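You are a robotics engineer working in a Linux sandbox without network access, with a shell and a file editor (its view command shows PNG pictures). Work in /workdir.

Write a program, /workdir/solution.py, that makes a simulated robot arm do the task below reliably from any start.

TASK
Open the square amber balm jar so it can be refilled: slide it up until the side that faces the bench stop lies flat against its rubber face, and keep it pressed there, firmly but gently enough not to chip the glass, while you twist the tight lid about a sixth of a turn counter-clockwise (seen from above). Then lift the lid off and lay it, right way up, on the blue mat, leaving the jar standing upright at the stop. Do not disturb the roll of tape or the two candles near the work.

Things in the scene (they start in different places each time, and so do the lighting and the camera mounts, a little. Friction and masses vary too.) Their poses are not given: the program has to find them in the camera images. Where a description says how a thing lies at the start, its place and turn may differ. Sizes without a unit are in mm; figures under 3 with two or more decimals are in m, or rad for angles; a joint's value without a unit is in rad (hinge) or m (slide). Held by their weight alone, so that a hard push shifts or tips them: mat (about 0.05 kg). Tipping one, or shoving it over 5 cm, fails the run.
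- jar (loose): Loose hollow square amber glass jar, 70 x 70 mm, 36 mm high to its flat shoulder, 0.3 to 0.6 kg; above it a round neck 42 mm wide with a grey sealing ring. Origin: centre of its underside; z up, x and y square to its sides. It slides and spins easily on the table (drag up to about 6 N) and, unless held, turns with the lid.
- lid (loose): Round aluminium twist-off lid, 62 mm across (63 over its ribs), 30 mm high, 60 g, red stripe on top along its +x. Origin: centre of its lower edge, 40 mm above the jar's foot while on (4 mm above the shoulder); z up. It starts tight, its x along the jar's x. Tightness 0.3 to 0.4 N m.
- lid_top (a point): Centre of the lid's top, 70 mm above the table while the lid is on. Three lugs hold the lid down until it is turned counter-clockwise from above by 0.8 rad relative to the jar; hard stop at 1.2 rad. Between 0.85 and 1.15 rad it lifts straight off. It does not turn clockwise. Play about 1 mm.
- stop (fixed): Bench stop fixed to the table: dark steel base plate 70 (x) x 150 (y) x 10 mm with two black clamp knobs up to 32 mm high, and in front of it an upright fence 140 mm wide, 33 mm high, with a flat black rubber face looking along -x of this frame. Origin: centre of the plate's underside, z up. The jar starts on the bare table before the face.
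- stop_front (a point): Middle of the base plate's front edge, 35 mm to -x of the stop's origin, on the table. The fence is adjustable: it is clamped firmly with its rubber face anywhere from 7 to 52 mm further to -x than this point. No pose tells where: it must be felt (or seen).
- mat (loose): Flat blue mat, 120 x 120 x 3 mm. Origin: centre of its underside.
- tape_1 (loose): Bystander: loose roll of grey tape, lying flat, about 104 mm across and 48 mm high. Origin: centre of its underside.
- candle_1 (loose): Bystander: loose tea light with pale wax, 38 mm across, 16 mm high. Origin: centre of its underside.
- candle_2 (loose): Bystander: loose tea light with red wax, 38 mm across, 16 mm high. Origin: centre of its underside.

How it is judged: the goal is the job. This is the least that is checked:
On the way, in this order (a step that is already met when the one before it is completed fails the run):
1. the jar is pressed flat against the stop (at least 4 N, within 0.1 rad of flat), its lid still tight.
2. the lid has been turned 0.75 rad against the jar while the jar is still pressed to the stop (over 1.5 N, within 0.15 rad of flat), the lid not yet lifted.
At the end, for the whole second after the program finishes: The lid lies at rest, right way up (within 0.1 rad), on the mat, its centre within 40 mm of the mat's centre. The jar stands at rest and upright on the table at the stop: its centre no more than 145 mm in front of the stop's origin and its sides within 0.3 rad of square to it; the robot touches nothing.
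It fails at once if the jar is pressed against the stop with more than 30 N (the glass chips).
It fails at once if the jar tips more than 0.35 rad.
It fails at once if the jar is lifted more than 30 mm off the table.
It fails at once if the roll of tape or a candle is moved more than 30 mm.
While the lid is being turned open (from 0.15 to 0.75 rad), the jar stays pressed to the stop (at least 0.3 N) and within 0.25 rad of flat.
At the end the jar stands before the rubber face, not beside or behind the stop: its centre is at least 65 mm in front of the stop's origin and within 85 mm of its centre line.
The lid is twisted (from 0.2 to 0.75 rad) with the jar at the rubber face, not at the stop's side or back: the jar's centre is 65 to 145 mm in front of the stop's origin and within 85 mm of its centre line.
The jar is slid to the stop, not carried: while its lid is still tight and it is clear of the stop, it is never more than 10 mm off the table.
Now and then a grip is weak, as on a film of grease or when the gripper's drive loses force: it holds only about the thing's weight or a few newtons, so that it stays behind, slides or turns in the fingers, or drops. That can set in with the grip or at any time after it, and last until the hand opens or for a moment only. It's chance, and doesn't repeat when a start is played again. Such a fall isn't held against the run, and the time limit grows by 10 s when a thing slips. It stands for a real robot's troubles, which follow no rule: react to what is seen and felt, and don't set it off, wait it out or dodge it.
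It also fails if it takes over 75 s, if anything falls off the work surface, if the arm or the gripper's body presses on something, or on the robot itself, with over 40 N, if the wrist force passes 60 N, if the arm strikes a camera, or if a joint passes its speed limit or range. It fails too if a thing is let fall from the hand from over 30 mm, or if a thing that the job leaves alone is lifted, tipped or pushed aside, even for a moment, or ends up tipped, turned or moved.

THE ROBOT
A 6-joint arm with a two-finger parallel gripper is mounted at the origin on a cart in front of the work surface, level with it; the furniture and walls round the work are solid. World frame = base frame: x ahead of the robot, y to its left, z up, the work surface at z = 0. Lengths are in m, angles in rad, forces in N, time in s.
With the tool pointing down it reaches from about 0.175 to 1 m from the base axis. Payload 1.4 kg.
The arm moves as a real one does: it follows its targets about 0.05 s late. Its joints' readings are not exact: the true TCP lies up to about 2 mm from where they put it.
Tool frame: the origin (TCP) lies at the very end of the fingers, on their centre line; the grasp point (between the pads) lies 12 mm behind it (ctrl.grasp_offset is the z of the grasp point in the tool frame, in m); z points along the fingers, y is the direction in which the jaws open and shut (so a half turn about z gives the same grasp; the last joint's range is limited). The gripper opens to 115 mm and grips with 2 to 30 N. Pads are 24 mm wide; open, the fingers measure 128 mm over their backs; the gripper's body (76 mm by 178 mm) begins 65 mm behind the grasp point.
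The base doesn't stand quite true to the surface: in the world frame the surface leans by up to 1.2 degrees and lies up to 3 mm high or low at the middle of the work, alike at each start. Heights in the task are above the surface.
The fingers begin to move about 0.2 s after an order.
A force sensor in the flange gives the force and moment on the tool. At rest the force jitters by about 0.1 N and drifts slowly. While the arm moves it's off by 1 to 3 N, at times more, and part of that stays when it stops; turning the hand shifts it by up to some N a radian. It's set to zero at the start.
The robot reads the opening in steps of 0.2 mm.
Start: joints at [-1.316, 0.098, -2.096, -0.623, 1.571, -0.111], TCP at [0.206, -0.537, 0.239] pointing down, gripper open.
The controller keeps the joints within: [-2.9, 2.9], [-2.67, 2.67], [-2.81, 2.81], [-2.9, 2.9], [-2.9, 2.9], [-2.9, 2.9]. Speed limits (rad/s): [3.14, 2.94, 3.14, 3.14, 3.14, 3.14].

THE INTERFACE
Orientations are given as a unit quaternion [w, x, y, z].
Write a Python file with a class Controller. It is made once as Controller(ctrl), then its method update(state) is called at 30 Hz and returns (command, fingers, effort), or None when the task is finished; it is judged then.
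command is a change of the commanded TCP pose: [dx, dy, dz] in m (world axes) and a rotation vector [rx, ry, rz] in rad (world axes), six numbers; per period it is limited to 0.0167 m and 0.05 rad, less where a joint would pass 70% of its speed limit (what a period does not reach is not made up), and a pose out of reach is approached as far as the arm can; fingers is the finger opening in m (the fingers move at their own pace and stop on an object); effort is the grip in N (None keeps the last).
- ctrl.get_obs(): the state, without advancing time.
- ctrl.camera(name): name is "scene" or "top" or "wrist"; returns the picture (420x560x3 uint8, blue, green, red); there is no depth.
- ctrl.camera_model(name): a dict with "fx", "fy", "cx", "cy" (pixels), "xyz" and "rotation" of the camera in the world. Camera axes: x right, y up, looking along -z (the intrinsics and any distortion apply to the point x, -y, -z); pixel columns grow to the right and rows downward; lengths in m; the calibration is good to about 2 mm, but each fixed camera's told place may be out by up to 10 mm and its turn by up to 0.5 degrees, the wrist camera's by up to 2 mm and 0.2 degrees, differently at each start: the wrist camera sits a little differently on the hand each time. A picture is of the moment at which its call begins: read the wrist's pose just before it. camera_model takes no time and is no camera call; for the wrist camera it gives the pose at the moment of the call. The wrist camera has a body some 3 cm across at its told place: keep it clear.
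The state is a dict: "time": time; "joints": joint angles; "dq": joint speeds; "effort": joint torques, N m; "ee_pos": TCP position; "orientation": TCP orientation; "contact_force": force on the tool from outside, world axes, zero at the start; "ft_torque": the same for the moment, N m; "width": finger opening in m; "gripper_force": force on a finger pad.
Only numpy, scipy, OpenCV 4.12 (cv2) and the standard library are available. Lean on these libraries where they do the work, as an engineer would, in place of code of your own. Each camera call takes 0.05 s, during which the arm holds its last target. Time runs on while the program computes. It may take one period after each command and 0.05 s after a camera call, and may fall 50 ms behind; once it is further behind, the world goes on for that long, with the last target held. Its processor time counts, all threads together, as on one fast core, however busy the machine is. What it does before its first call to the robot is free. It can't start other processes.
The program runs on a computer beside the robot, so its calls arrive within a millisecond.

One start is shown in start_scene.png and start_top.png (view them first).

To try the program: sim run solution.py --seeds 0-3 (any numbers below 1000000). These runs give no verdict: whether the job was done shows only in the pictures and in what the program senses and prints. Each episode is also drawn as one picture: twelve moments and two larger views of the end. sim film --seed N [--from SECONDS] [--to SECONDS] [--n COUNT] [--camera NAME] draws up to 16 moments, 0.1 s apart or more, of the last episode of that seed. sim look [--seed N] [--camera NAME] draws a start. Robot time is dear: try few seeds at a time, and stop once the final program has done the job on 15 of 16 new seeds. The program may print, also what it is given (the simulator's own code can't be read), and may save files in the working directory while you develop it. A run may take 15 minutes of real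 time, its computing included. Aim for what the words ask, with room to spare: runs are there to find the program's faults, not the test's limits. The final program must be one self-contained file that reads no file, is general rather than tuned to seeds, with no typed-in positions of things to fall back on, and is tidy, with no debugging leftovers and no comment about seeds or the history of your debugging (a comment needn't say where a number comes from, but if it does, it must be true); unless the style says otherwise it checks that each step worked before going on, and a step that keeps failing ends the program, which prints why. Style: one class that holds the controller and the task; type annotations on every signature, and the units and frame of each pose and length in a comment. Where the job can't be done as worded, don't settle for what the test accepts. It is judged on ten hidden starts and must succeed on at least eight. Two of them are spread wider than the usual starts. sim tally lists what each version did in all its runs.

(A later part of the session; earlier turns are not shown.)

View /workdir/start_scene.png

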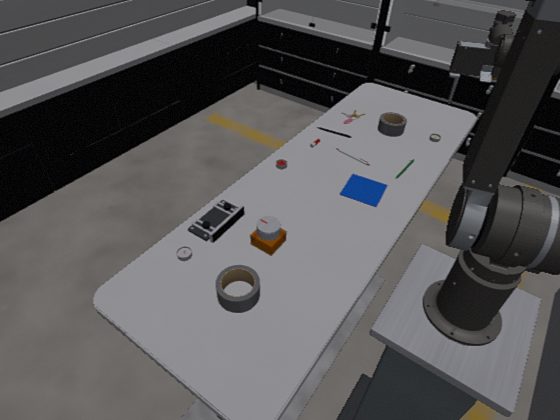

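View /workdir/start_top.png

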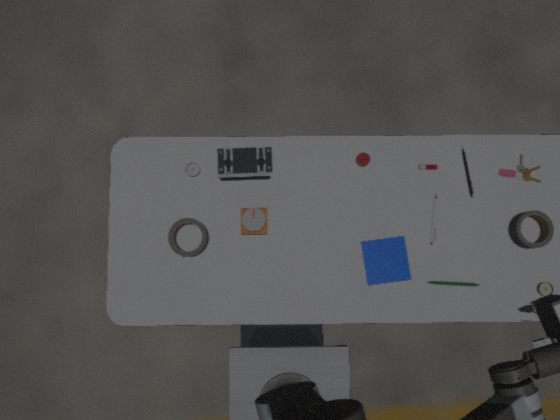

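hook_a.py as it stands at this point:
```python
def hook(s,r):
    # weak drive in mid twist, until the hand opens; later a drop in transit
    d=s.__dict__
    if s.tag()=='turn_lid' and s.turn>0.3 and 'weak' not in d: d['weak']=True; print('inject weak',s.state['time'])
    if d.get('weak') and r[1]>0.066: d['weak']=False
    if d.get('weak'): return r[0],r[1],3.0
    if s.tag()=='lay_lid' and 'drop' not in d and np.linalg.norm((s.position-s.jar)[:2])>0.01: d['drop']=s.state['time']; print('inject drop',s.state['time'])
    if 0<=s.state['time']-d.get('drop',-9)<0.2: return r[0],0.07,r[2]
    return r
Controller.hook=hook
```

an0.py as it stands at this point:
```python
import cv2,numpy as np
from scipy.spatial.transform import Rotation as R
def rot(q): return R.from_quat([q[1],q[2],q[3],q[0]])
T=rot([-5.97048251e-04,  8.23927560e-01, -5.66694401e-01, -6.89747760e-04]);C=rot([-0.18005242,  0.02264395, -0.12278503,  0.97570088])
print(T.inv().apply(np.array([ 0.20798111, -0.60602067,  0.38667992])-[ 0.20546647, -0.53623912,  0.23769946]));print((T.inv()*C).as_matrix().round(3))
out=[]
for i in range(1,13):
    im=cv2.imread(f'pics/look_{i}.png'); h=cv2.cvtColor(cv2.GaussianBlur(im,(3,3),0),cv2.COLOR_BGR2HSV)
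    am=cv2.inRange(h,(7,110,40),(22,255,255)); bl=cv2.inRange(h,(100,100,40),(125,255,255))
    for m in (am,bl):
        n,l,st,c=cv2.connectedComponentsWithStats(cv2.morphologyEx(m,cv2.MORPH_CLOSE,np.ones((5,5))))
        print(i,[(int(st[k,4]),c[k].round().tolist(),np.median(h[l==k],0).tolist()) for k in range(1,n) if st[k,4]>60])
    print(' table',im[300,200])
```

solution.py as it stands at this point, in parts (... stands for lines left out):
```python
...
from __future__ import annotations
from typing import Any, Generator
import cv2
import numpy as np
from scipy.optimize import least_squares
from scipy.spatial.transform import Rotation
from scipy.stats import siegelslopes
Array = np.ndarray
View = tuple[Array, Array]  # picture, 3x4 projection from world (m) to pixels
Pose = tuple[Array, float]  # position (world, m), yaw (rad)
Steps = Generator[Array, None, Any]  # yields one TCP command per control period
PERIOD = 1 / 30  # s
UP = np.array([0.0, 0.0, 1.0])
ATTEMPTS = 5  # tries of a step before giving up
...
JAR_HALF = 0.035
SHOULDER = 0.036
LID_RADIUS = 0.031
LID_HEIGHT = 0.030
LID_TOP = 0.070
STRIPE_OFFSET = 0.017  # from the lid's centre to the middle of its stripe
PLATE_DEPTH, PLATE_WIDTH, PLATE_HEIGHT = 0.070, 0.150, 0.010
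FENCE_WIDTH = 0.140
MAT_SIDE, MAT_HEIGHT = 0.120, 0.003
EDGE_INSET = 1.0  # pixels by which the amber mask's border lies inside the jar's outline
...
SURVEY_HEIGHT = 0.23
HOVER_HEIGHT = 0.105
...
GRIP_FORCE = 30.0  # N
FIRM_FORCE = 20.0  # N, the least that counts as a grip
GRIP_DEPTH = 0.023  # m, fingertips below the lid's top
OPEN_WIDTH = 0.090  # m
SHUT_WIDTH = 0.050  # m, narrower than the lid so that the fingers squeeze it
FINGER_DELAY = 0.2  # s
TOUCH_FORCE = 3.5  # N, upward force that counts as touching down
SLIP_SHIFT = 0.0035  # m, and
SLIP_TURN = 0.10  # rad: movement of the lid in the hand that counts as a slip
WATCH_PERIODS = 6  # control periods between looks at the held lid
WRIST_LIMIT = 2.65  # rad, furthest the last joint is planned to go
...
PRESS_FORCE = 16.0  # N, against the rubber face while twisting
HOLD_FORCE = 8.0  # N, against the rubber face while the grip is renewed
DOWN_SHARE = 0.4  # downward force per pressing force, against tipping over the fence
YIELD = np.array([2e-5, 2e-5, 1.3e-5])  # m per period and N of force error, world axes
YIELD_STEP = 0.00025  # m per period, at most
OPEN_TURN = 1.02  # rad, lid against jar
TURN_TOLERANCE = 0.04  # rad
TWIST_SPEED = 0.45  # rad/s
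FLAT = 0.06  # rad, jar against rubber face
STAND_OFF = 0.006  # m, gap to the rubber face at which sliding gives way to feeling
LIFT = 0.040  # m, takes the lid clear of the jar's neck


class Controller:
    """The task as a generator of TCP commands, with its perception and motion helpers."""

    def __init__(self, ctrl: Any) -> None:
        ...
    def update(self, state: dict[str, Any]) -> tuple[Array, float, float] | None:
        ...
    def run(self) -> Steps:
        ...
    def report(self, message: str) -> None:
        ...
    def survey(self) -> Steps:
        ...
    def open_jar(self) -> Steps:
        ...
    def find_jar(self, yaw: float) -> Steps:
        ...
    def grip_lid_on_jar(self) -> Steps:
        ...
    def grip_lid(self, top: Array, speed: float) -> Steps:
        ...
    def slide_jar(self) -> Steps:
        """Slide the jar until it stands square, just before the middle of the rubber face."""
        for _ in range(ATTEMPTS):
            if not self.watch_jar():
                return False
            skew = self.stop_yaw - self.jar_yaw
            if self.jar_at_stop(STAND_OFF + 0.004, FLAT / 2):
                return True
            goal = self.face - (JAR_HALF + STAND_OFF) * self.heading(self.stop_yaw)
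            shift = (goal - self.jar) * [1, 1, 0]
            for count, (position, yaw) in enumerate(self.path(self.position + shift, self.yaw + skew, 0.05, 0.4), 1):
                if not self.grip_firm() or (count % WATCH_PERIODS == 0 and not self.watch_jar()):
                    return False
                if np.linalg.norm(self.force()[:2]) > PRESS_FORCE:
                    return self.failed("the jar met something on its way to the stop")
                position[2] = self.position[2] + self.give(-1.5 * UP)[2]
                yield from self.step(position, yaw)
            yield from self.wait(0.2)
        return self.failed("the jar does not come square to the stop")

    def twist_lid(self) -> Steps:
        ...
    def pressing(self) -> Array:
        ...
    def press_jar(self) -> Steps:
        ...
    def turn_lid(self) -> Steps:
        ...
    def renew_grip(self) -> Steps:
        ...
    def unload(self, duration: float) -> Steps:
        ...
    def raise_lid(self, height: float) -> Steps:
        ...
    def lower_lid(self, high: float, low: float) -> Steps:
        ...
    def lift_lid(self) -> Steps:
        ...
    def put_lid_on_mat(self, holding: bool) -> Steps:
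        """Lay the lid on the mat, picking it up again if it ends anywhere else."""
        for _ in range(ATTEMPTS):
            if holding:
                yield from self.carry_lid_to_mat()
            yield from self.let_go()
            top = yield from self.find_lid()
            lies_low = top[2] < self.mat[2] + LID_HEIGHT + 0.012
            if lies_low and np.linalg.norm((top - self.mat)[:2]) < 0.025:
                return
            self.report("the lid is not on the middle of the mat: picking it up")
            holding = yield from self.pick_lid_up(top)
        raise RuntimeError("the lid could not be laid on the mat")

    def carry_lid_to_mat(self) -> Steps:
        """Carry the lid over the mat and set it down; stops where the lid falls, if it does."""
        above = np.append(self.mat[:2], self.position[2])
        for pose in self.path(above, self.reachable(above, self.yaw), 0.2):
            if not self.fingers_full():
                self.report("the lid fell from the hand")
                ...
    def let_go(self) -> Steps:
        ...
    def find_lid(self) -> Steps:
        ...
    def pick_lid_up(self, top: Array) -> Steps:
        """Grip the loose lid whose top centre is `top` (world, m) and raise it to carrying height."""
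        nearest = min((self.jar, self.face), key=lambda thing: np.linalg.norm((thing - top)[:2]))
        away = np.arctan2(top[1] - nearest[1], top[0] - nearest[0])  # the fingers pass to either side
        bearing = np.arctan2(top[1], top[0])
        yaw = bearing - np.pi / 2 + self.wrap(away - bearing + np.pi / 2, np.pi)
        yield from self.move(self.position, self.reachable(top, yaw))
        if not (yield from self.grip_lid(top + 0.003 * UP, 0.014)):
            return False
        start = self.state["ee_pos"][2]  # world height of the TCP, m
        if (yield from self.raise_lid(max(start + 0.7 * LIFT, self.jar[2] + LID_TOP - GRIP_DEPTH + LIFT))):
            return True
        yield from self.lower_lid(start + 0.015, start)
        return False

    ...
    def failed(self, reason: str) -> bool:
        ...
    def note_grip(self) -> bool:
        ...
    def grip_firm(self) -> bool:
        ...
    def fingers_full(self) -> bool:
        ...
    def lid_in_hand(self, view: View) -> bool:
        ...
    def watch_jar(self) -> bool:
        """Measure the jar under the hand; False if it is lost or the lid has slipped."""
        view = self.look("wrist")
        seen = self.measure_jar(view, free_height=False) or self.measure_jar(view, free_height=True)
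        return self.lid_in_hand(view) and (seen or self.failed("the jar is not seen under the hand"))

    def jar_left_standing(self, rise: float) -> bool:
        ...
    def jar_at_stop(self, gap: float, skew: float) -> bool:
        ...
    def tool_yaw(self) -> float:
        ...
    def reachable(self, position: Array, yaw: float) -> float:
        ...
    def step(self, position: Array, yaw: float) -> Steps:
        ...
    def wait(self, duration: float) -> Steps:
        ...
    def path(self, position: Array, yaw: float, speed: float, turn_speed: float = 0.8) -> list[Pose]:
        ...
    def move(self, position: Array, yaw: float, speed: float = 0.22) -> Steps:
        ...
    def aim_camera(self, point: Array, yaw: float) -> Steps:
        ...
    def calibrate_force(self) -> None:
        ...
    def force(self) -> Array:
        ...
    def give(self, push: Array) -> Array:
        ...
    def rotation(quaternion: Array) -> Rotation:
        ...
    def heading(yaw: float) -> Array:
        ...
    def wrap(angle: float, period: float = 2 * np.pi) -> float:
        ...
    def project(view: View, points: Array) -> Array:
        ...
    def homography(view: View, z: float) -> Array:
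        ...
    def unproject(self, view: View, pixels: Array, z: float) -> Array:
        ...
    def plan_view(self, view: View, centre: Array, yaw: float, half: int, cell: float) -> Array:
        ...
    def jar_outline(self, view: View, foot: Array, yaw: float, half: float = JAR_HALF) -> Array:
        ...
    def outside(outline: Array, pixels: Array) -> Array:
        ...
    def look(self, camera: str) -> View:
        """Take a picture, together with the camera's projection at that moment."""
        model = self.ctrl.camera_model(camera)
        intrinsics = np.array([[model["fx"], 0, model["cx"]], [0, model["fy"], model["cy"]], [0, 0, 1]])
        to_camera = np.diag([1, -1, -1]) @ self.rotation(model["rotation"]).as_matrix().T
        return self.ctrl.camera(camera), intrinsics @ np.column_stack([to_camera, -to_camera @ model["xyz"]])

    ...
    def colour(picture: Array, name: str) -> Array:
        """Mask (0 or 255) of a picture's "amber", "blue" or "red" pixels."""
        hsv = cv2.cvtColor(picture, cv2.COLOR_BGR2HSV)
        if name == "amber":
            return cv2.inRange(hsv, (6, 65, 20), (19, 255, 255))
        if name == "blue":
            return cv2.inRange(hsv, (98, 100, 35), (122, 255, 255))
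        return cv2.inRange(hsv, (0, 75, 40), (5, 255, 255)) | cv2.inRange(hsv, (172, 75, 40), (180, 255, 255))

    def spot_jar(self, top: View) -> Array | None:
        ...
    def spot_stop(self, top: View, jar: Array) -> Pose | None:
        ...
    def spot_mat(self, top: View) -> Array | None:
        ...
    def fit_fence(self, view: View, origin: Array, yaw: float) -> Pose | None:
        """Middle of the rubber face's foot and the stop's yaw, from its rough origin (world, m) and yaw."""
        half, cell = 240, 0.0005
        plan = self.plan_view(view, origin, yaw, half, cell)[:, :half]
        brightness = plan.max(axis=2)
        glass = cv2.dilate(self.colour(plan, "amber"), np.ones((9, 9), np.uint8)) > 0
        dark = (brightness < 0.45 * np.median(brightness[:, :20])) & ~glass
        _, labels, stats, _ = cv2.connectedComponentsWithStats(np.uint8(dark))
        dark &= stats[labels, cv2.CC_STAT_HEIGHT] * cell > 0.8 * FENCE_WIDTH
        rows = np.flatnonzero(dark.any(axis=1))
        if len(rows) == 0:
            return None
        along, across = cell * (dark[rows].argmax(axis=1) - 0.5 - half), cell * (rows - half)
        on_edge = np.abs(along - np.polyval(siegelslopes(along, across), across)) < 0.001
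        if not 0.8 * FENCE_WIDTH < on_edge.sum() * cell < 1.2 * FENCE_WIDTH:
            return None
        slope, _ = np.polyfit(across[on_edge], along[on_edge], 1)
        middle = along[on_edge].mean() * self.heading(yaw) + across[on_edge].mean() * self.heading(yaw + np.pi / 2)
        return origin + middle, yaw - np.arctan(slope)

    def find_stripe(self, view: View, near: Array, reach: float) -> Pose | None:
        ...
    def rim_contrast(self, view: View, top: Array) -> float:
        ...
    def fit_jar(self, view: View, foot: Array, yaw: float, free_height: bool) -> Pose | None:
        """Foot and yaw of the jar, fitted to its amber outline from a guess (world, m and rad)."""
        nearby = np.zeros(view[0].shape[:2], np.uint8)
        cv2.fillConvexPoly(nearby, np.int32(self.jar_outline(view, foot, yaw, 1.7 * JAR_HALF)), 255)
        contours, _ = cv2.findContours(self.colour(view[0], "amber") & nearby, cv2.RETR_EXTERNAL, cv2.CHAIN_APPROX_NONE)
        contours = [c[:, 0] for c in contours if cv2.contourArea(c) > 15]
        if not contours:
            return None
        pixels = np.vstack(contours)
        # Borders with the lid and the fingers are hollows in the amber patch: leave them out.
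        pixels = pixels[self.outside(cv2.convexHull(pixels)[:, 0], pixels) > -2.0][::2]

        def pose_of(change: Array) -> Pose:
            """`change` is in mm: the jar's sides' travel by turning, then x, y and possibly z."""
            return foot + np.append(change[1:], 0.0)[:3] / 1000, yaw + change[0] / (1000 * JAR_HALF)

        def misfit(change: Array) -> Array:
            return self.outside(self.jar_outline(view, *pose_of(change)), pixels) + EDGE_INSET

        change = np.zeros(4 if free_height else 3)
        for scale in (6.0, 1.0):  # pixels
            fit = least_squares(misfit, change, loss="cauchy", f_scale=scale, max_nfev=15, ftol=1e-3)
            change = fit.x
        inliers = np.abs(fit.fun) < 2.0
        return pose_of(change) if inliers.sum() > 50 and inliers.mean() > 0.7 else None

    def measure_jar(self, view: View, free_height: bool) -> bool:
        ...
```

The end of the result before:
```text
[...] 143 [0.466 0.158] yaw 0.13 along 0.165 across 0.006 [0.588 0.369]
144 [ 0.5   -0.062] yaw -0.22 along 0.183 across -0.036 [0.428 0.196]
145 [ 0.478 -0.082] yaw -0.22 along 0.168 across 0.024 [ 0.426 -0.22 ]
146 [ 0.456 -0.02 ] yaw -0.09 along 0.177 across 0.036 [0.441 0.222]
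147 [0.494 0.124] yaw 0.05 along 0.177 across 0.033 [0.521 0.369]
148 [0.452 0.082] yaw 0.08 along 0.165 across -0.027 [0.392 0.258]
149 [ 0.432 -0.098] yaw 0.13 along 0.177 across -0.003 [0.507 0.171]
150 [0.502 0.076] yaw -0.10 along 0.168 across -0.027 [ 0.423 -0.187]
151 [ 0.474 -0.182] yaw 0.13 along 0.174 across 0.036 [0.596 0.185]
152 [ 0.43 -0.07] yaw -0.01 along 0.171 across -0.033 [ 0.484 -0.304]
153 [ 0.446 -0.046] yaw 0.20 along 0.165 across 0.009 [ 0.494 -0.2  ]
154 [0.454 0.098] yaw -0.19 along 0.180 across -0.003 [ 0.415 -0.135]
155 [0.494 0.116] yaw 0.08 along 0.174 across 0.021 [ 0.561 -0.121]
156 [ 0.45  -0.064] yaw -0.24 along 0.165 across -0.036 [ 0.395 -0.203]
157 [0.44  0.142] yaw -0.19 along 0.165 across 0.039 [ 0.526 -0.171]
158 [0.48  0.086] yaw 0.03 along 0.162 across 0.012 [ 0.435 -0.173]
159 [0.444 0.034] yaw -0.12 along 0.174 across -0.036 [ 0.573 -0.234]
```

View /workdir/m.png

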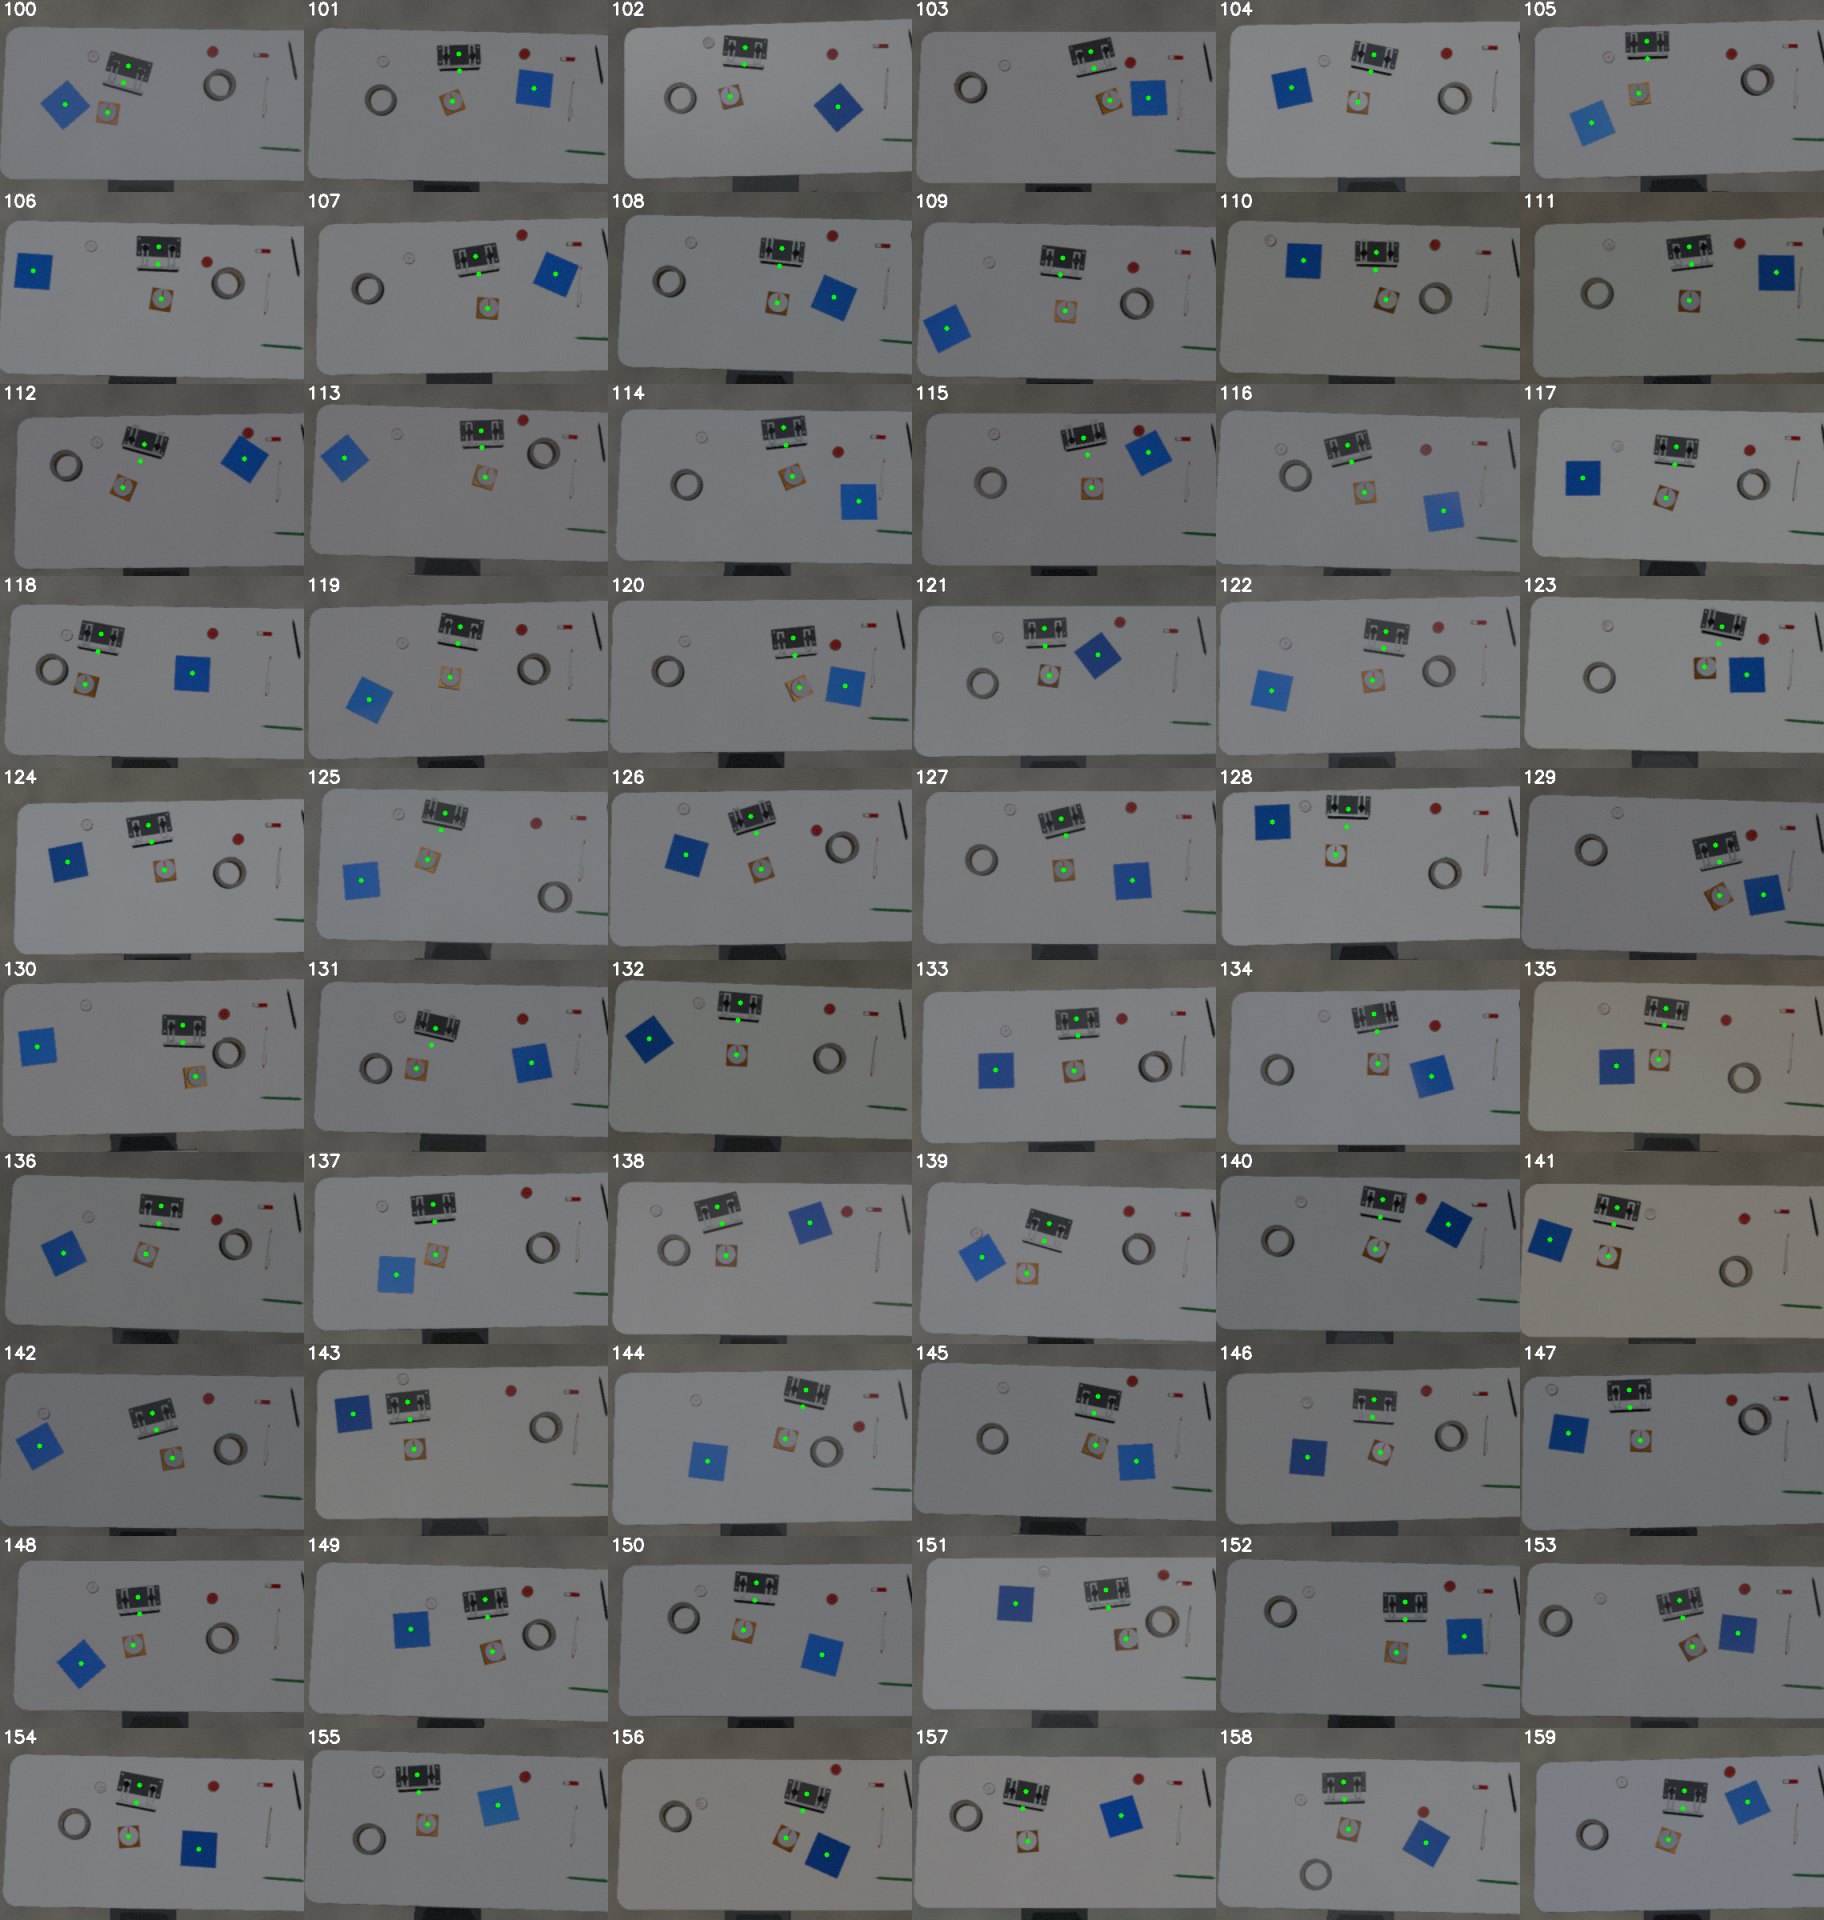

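```bash
cd /workdir; python3 - <<'E'
s=open('solution.py').read()
def rep(a,b):
    global s
    assert s.count(a)==1,(a,s.count(a)); s=s.replace(a,b)
rep('''            goal = self.face - (JAR_HALF + STAND_OFF) * self.heading(self.stop_yaw)
''','''            along_face = self.heading(self.stop_yaw + np.pi / 2)
            aside = np.clip((self.jar - self.face) @ along_face, -OFF_MIDDLE, OFF_MIDDLE)
            goal = self.face + aside * along_face - (JAR_HALF + STAND_OFF) * self.heading(self.stop_yaw)
''')
rep("just before the middle of the rubber face","just before the rubber face")
rep("LIFT = 0.040","OFF_MIDDLE = 0.018  # m, how far to the side of the face's middle the jar may be brought\nLIFT = 0.040")
open('solution.py','w').write(s)
E
cat > hook_b.py <<'E'
def hook(s,r):
    d=s.__dict__; t=s.state['time']
    # weak grip high in the lift, with the lid turned by the harness
    if s.tag()=='raise_lid' and s.state['ee_pos'][2]>s.jar[2]+0.047+0.03 and 'weak' not in d: d['weak']=True; d['n']=0; print('inject weak',t)
    if d.get('weak') and r[1]>0.066: d['weak']=False
    if d.get('weak'):
        d['n']+=1; c=r[0].copy()
        if d['n']<=6: c[5]+=0.035; s.yaw+=0.035
        return c,r[1],2.0
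    if s.tag()=='carry_lid_to_mat' and 'drop' not in d and np.linalg.norm((s.position-s.jar)[:2])>0.05: d['drop']=t; print('inject drop',t)
    if 0<=t-d.get('drop',-9)<0.2: return r[0],0.066,r[2]
    return r
Controller.hook=hook
E
cat solution.py dev_tail.py hook_b.py > dev.py; sim run dev.py --seeds 116,118,130
```

```text
seed 116: ran (61.6 s, 0.15 s of it while the program computed)
  peaks (forces smoothed over 0.04 s; joint_speed as a share of its limit): {'wrist_N': 19.35, 'joint_speed': 0.49}
  printed:
    id 452_6
     17.6 s  the lid is turned 1.00 rad
    inject weak 20.6833
     20.7 s  the grip gave way (62.1 mm, 2 N)
    lid-mat [0.1262 0.2814 0.0704] lid-wristmat None
     33.5 s  the lid is turned 1.05 rad
    inject drop 37.6667
     38.2 s  the lid fell from the hand
    lid-mat [0.0795 0.1649 0.0281] lid-wristmat [0.0788 0.1662]
     41.0 s  the lid is not on the middle of the mat: picking it up
    lid-mat [ 0.0006 -0.0016  0.0304] lid-wristmat [ 0.0019 -0.0002]
     60.2 s  done: the jar is open at the stop and its lid lies on the mat
    press max 15.7 twist min 12.8 skew max 0.010 end gap -0.9 skew 0.001 z 0.0024 q6max 1.79
seed 118: stopped at 73.78 s: the program stopped with an error, or used up its computing time (73.78 s, 0.1 s of it while the program computed)
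  peaks (forces smoothed over 0.04 s; joint_speed as a share of its limit): {'wrist_N': 18.6, 'joint_speed': 0.4}
  printed:
    Traceback (most recent call last):
      File "/workdir/dev.py", line 753, in update
        pickle.dump((s.log,s.pics,n,s.meas),open(f'd/r_{s.id}.pk','wb'))
        ~~~~~~~~~~~^^^^^^^^^^^^^^^^^^^^^^^^^^^^^^^^^^^^^^^^^^^^^^^^^^^^^
    OSError: [Errno 27] File too large
    id 448_218
     17.9 s  the lid is turned 1.00 rad
    inject weak 20.9833
     21.0 s  the grip gave way (62.1 mm, 2 N)
    lid-mat [0.0386 0.345  0.0679] lid-wristmat None
     34.3 s  the lid is turned 1.06 rad
    inject drop 38.4667
     39.0 s  the lid fell from the hand
    lid-mat [0.0553 0.2124 0.0185] lid-wristmat None
     41.9 s  the lid is not on the middle of the mat: picking it up
     50.3 s  the grip gave way (60.9 mm, 3 N)
    lid-mat [0.0547 0.2119 0.022 ] lid-wristmat None
     53.9 s  the lid is not on the middle of the mat: picking it up
    lid-mat [-0.0002 -0.001   0.0256] lid-wristmat [-0.0016 -0.0033]
     73.7 s  done: the jar is open at the stop and its lid lies on the mat
    press max 16.5 twist min 12.6 skew max 0.002 end gap -0.6 skew -0.002 z 0.0024 q6max 2.63
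seed 130: stopped at 62.43 s: the program stopped with an error, or used up its computing time (62.43 s, 0.09 s of it while the program computed)
  peaks (forces smoothed over 0.04 s; joint_speed as a share of its limit): {'wrist_N': 18.93, 'joint_speed': 0.52}
  printed:
    Traceback (most recent call last):
      File "/workdir/dev.py", line 753, in update
        pickle.dump((s.log,s.pics,n,s.meas),open(f'd/r_{s.id}.pk','wb'))
        ~~~~~~~~~~~^^^^^^^^^^^^^^^^^^^^^^^^^^^^^^^^^^^^^^^^^^^^^^^^^^^^^
    OSError: [Errno 27] File too large
    id 392_-150
     16.9 s  the lid is turned 1.00 rad
    inject weak 19.975
     20.0 s  the grip gave way (61.6 mm, 2 N)
    lid-mat [-0.0485 -0.5113  0.0699] lid-wristmat None
     33.3 s  the lid is turned 1.06 rad
    inject drop 37.625
     38.1 s  the lid fell from the hand
    lid-mat [ 0.0171 -0.3912  0.0222] lid-wristmat None
     41.1 s  the lid is not on the middle of the mat: picking it up
    lid-mat [-0.0035  0.0009  0.0282] lid-wristmat [-0.0031  0.0036]
     62.4 s  done: the jar is open at the stop and its lid lies on the mat
    press max 15.9 twist min 13.0 skew max 0.052 end gap 0.2 skew -0.000 z 0.0041 q6max 2.40
seed 116 drawn, picture: /workdir/pics/film_23_116.png
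seed 118 drawn, picture: /workdir/pics/film_23_118.png
seed 130 drawn, picture: /workdir/pics/film_23_130.png
3 run
```

```bash
cd /workdir; rm d/r_*; python3 - <<'E'
s=open('solution.py').read()
a="        if not (yield from self.grip_lid(top + 0.003 * UP, 0.014)):"
assert a in s
s=s.replace(a,"        height = max(top[2] + 0.003, self.jar[2] + LID_HEIGHT)  # world, m; errs high to spare the table\n        if not (yield from self.grip_lid(np.append(top[:2], height), 0.014)):")
open('solution.py','w').write(s)
s=open('dev_tail.py').read()
s=s.replace("pickle.dump((s.log,s.pics,n","pickle.dump((s.log,[(t,(cv2.imencode('.png',v[0])[1],v[1])) for t,v in s.pics[:70]],n")
open('dev_tail.py','w').write(s)
E
cat solution.py dev_tail.py > dev.py; sim run dev.py --seeds 100,123,130,138,144 | grep -v drawn
```

```text
seed 100: ran (34.87 s, 0.43 s of it while the program computed)
  peaks (forces smoothed over 0.04 s; joint_speed as a share of its limit): {'wrist_N': 19.02, 'joint_speed': 0.42}
  printed:
    id 428_118
      9.7 s  the grip gave way (61.1 mm, 9 N)
     21.7 s  the lid is turned 1.00 rad
    lid-mat [-0.0015 -0.0016  0.0294] lid-wristmat [-0.0016 -0.0007]
     33.2 s  done: the jar is open at the stop and its lid lies on the mat
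    press max 17.6 twist min 13.3 skew max 0.008 end gap 0.8 skew 0.002 z 0.0023 q6max 2.52
seed 123: ran (29.93 s, 0.48 s of it while the program computed)
  peaks (forces smoothed over 0.04 s; joint_speed as a share of its limit): {'wrist_N': 18.96, 'joint_speed': 0.42}
  printed:
    id 494_-98
     16.9 s  the lid is turned 1.00 rad
    lid-mat [-0.0004 -0.0015  0.0294] lid-wristmat [-0.0007 -0.0023]
     28.2 s  done: the jar is open at the stop and its lid lies on the mat
    press max 17.1 twist min 13.8 skew max 0.002 end gap 0.1 skew 0.005 z 0.0006 q6max 1.92
seed 130: ran (32.12 s, 0.47 s of it while the program computed)
  peaks (forces smoothed over 0.04 s; joint_speed as a share of its limit): {'wrist_N': 18.52, 'joint_speed': 0.52}
  printed:
    id 392_-150
     17.0 s  the lid is turned 1.00 rad
    lid-mat [-0.0026 -0.0029  0.0277] lid-wristmat [-0.002   0.0018]
     30.4 s  done: the jar is open at the stop and its lid lies on the mat
    press max 17.0 twist min 13.9 skew max 0.003 end gap 0.7 skew 0.009 z 0.0019 q6max 1.73
seed 138: ran (31.35 s, 0.42 s of it while the program computed)
  peaks (forces smoothed over 0.04 s; joint_speed as a share of its limit): {'wrist_N': 18.96, 'joint_speed': 0.44}
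  printed:
    id 472_106
     17.2 s  the lid is turned 1.00 rad
    lid-mat [0.0017 0.0004 0.0248] lid-wristmat [0.0035 0.0012]
     29.7 s  done: the jar is open at the stop and its lid lies on the mat
    press max 15.8 twist min 13.3 skew max 0.005 end gap 0.0 skew 0.002 z 0.0010 q6max 2.22
seed 144: ran (30.82 s, 0.47 s of it while the program computed)
  peaks (forces smoothed over 0.04 s; joint_speed as a share of its limit): {'wrist_N': 19.64, 'joint_speed': 0.4}
  printed:
    id 474_-88
     17.0 s  the lid is turned 1.00 rad
    lid-mat [-0.0011 -0.0018  0.0327] lid-wristmat [-0.001  -0.0013]
     29.1 s  done: the jar is open at the stop and its lid lies on the mat
    press max 15.9 twist min 12.5 skew max 0.001 end gap -1.4 skew 0.008 z -0.0016 q6max 2.02
5 run
```

```bash
cd /workdir; cat > an6.py <<'E'
import pickle,glob,cv2,numpy as np
from solution import *
c=Controller.__new__(Controller);rows=[]
for f in sorted(glob.glob('d/r_*.pk')):
    log,P,n,meas=pickle.load(open(f,'rb')); ims=[cv2.imdecode(P[i][1][0],1) for i in (1,2,16)]
    print(f,'skews',np.round([m[3] for m in meas],3),'turn',np.round([m[4] for m in meas[:14]],3))
    for im in ims:
        im[c.colour(im,'amber')>0]//=np.array([1,1,1],np.uint8); e=cv2.Canny(c.colour(im,'amber'),1,1); im[e>0]=(0,255,0)
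    hsv=cv2.cvtColor(cv2.imdecode(P[2][1][0],1),cv2.COLOR_BGR2HSV)
    print('  amber S',np.percentile(hsv[...,1][c.colour(cv2.imdecode(P[2][1][0],1),'amber')>0],[5,50]))
    rows.append(np.hstack(ims))
cv2.imwrite('m.png',np.vstack(rows))
E
python3 an6.py
```

View /workdir/m.png

```text
d/r_392_-150.pk skews [ 0.151  0.151  0.151  0.151  0.139  0.108  0.066  0.032  0.011  0.004
  0.004  0.005  0.005  0.004  0.004 -0.001 -0.001 -0.001 -0.002 -0.001
 -0.002 -0.002 -0.002  0.001  0.001  0.002  0.001  0.002  0.002 -0.
  0.003  0.003 -0.    -0.002 -0.001 -0.002] turn [-0.006 -0.004  0.007  0.002 -0.006 -0.005  0.002  0.003  0.001  0.002
  0.001  0.     0.001  0.001]
  amber S [ 71. 145.]
d/r_428_118.pk skews [ 0.13   0.131  0.126  0.225  0.209  0.209  0.175  0.119  0.068  0.033
  0.026  0.027  0.026  0.026  0.026  0.022  0.013  0.006  0.005  0.003
  0.002  0.006  0.01   0.007  0.008  0.004  0.004  0.005  0.002  0.005
  0.004  0.001 -0.001 -0.003] turn [-0.009 -0.003  0.035 -0.015  0.013  0.007 -0.001 -0.009 -0.018 -0.019
 -0.014 -0.015 -0.015 -0.014]
  amber S [ 86. 124.]
d/r_472_106.pk skews [-0.293 -0.292 -0.292 -0.28  -0.23  -0.159 -0.079 -0.022 -0.011 -0.009
 -0.009 -0.009 -0.003 -0.003 -0.002 -0.002 -0.002 -0.002 -0.003 -0.003
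  0.     0.001  0.003  0.004  0.002  0.002  0.002  0.004  0.005  0.001
  0.    -0.002 -0.001] turn [-0.004 -0.007 -0.002 -0.005 -0.002  0.006  0.008  0.007  0.008  0.007
  0.007  0.007  0.001  0.001]
  amber S [ 76. 148.]
d/r_474_-88.pk skews [-0.004 -0.    -0.002 -0.002  0.002  0.005  0.011  0.017  0.018  0.019
  0.018  0.017  0.018  0.017  0.016  0.015  0.012  0.011  0.004 -0.
 -0.001 -0.001 -0.002 -0.     0.    -0.     0.001  0.     0.001  0.
  0.001 -0.     0.001  0.    -0.001 -0.001] turn [-0.008 -0.008  0.    -0.001 -0.003 -0.007 -0.014 -0.02  -0.019 -0.021
 -0.018 -0.017 -0.018 -0.016]
  amber S [ 68. 106.]
d/r_494_-98.pk skews [ 0.224  0.223  0.222  0.221  0.22   0.189  0.148  0.105  0.065  0.037
  0.02   0.019  0.019  0.017  0.016  0.013  0.012  0.005  0.002 -0.001
 -0.002 -0.002 -0.001 -0.001  0.     0.001 -0.001  0.    -0.     0.001
  0.002  0.001 -0.001 -0.001 -0.001 -0.002] turn [-0.003 -0.002  0.003  0.    -0.018 -0.018 -0.019 -0.019 -0.019 -0.02
 -0.017 -0.017 -0.016 -0.016]
  amber S [ 98. 160.]
```

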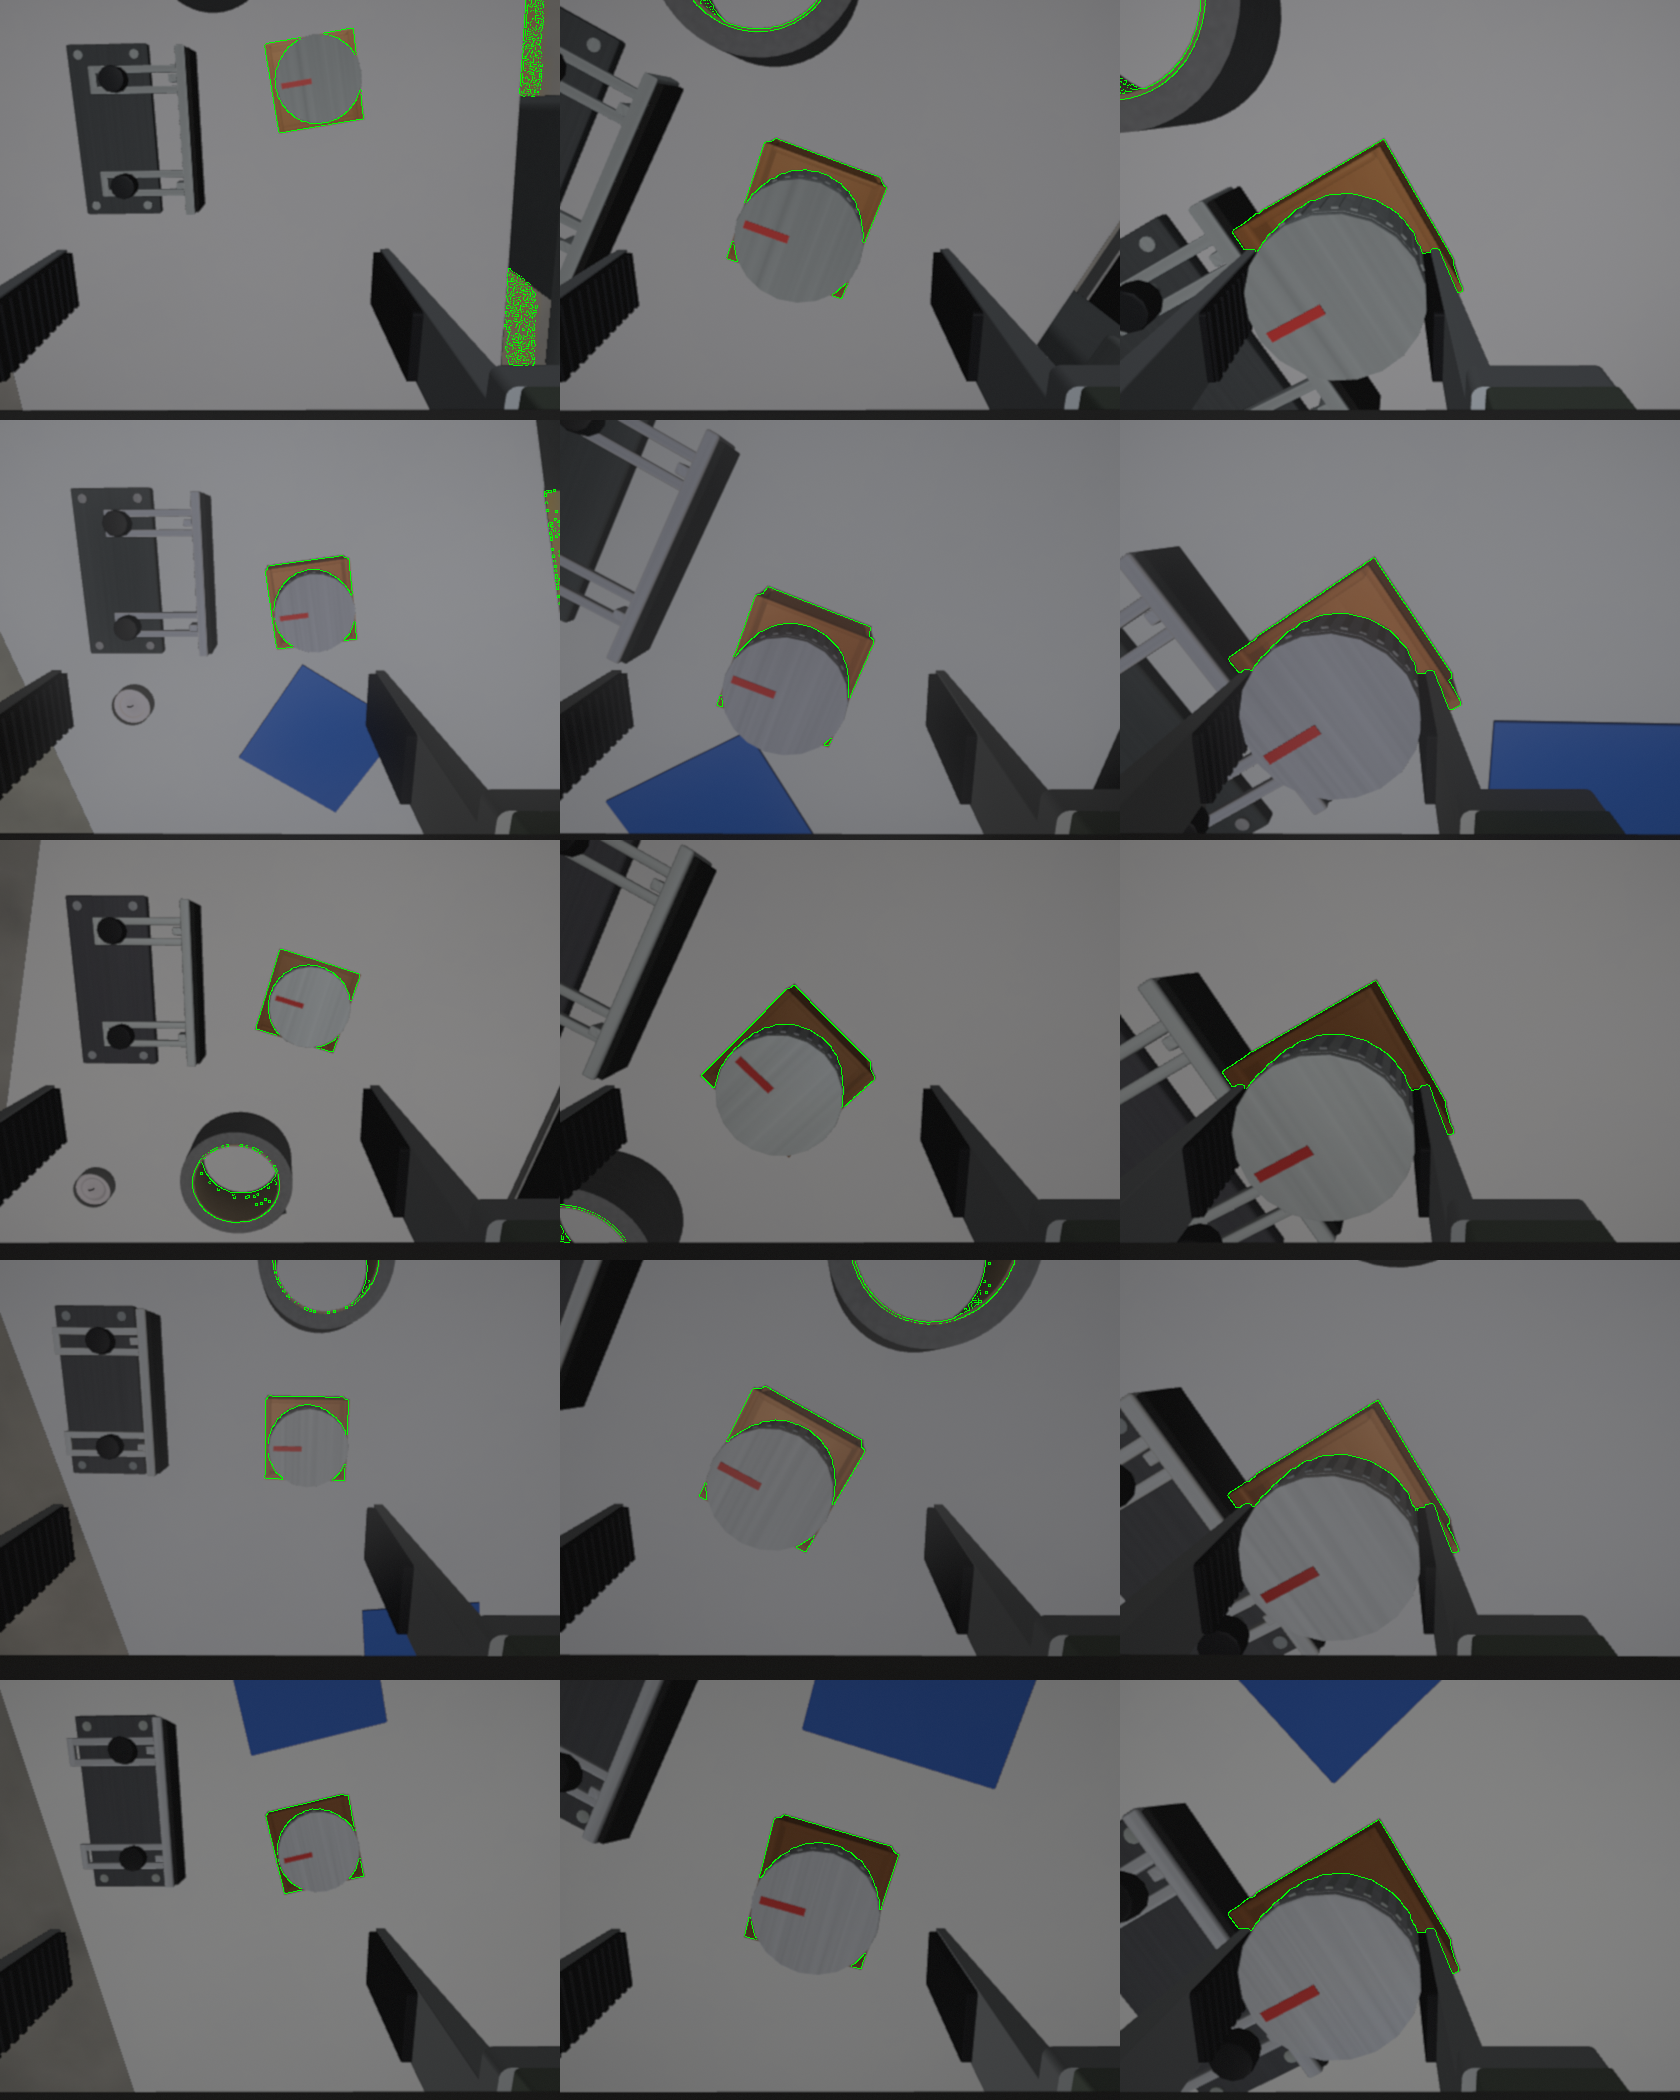

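```bash
cd /workdir; python3 - <<'E'
s=open('solution.py').read()
def rep(a,b):
    global s
    assert s.count(a)==1,(a,s.count(a)); s=s.replace(a,b)
def between(a,b,new):
    global s
    i=s.index(a); j=s.index(b,i); s=s[:i]+new+s[j:]
rep("brightness < 0.45 *","brightness < 0.6 *")
rep("seen = self.measure_jar(view, free_height=False) or self.measure_jar(view, free_height=True)","seen = self.measure_jar(view, free_height=False)")
between("        nearby = np.zeros","        if not contours:",'''        around = self.jar_outline(view, foot, yaw, 1.25 * JAR_HALF)
        contours, _ = cv2.findContours(self.colour(view[0], "amber"), cv2.RETR_EXTERNAL, cv2.CHAIN_APPROX_NONE)
        contours = [c[:, 0] for c in contours if cv2.contourArea(c) > 15 and self.outside(around, c[:, 0]).min() < 0]
''')
rep('''        """Take a picture, together with the camera's projection at that moment."""''','''        """Take a picture, white-balanced on the pale table, with the camera's projection at that moment."""''')
rep('''        return self.ctrl.camera(camera), intrinsics @ np.column_stack([to_camera, -to_camera @ model["xyz"]])''','''        projection = intrinsics @ np.column_stack([to_camera, -to_camera @ model["xyz"]])
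        picture = self.ctrl.camera(camera)
        table = np.maximum(np.percentile(picture[::8, ::8], 85, axis=(0, 1)), 1.0)
        return cv2.transform(picture, np.diag(table.mean() / table)), projection''')
rep("(6, 65, 20)","(6, 55, 22)"); rep("(98, 100, 35)","(98, 80, 35)")
open('solution.py','w').write(s)
E
cat > an7.py <<'E'
import pickle,glob,cv2,numpy as np
from solution import *
np.set_printoptions(precision=3,suppress=True,linewidth=200)
c=Controller.__new__(Controller)
def wb(p):
    t=np.maximum(np.percentile(p[::8,::8],85,axis=(0,1)),1.);return cv2.transform(p,np.diag(t.mean()/t))
for f in sorted(glob.glob('d/r_*.pk')):
    log,P,n,meas=pickle.load(open(f,'rb')); V={round(t,3):(wb(cv2.imdecode(v[0],1)),v[1]) for t,v in P}; VL=list(V.values())
    top=(wb(cv2.imdecode(P[0][1][0],1)),P[0][1][1]); j=c.spot_jar(top); st=c.spot_stop(top,j); v1=(wb(cv2.imdecode(P[1][1][0],1)),P[1][1][1]); fe=c.fit_fence(v1,*st)
    th=np.arctan2(n[1],n[0]); errs=[]
    for m in meas:
        v=V.get(round(m[0],3)); r=c.fit_jar(v,m[2]+[.003,.003,0],th+m[3]+.05,False)
        errs.append([np.nan]*2 if r is None else [1000*np.linalg.norm(r[0]-m[2]),r[1]-th-m[3]])
    v=V[round(meas[0][0],3)]; far=[c.fit_jar(v,meas[0][2]+[dx,dy,.004],th+meas[0][3],True) for dx in(-.025,.025) for dy in (-.025,.025)]
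    h=cv2.cvtColor(v[0],cv2.COLOR_BGR2HSV); 
    print(f,'fence dyaw %.4f'%(fe[1]-th),np.abs(errs).max(0),[None if r is None else round(1000*np.linalg.norm(r[0]-meas[0][2]),1) for r in far],'amberH',np.percentile(h[...,0][c.colour(v[0],'amber')>0],[2,50,98]),'redS',np.median(h[...,1][c.colour(v[0],'red')>0]))
Pm=top[1];bad=0;sc=[]
for i in list(range(1,13))+list(range(15,75)):
    v=(wb(cv2.imread(f'pics/look_{i}.png')),Pm);j=c.spot_jar(v);st=None if j is None else c.spot_stop(v,j);m=c.spot_mat(v)
    if j is None or st is None or m is None or not .13<np.linalg.norm(st[0]-j)<.21: bad+=1;print(i,j,st,m);continue
    amber=c.colour(c.plan_view(v,j+[0,0,.036],0,30,.002),'amber')>0; sc.append(amber.sum()*4)
print('bad',bad,'amber mm2',min(sc),np.median(sc))
E
ls pics/look_* | wc -l; python3 an7.py
```

```text
74
d/r_392_-150.pk fence dyaw 0.0002 [0.175 0.001] [np.float64(0.8), np.float64(0.8), np.float64(0.8), np.float64(0.5)] amberH [12. 13. 18.] redS 172.0
d/r_428_118.pk fence dyaw 0.0006 [0.245 0.003] [np.float64(1.3), np.float64(1.2), np.float64(1.3), np.float64(0.9)] amberH [ 9. 11. 12.] redS 154.0
d/r_472_106.pk fence dyaw 0.0002 [0.131 0.001] [np.float64(0.6), np.float64(0.6), np.float64(0.6), np.float64(0.6)] amberH [11. 13. 17.] redS 181.0
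d/r_474_-88.pk fence dyaw 0.0003 [0.19  0.004] [np.float64(1.4), np.float64(1.2), np.float64(1.1), np.float64(1.1)] amberH [11. 13. 18.] redS 143.0
d/r_494_-98.pk fence dyaw 0.0004 [0.129 0.003] [np.float64(1.2), np.float64(1.3), np.float64(1.2), np.float64(1.0)] amberH [10. 12. 13.] redS 181.0
bad 0 amber mm2 1440 1896.0
```

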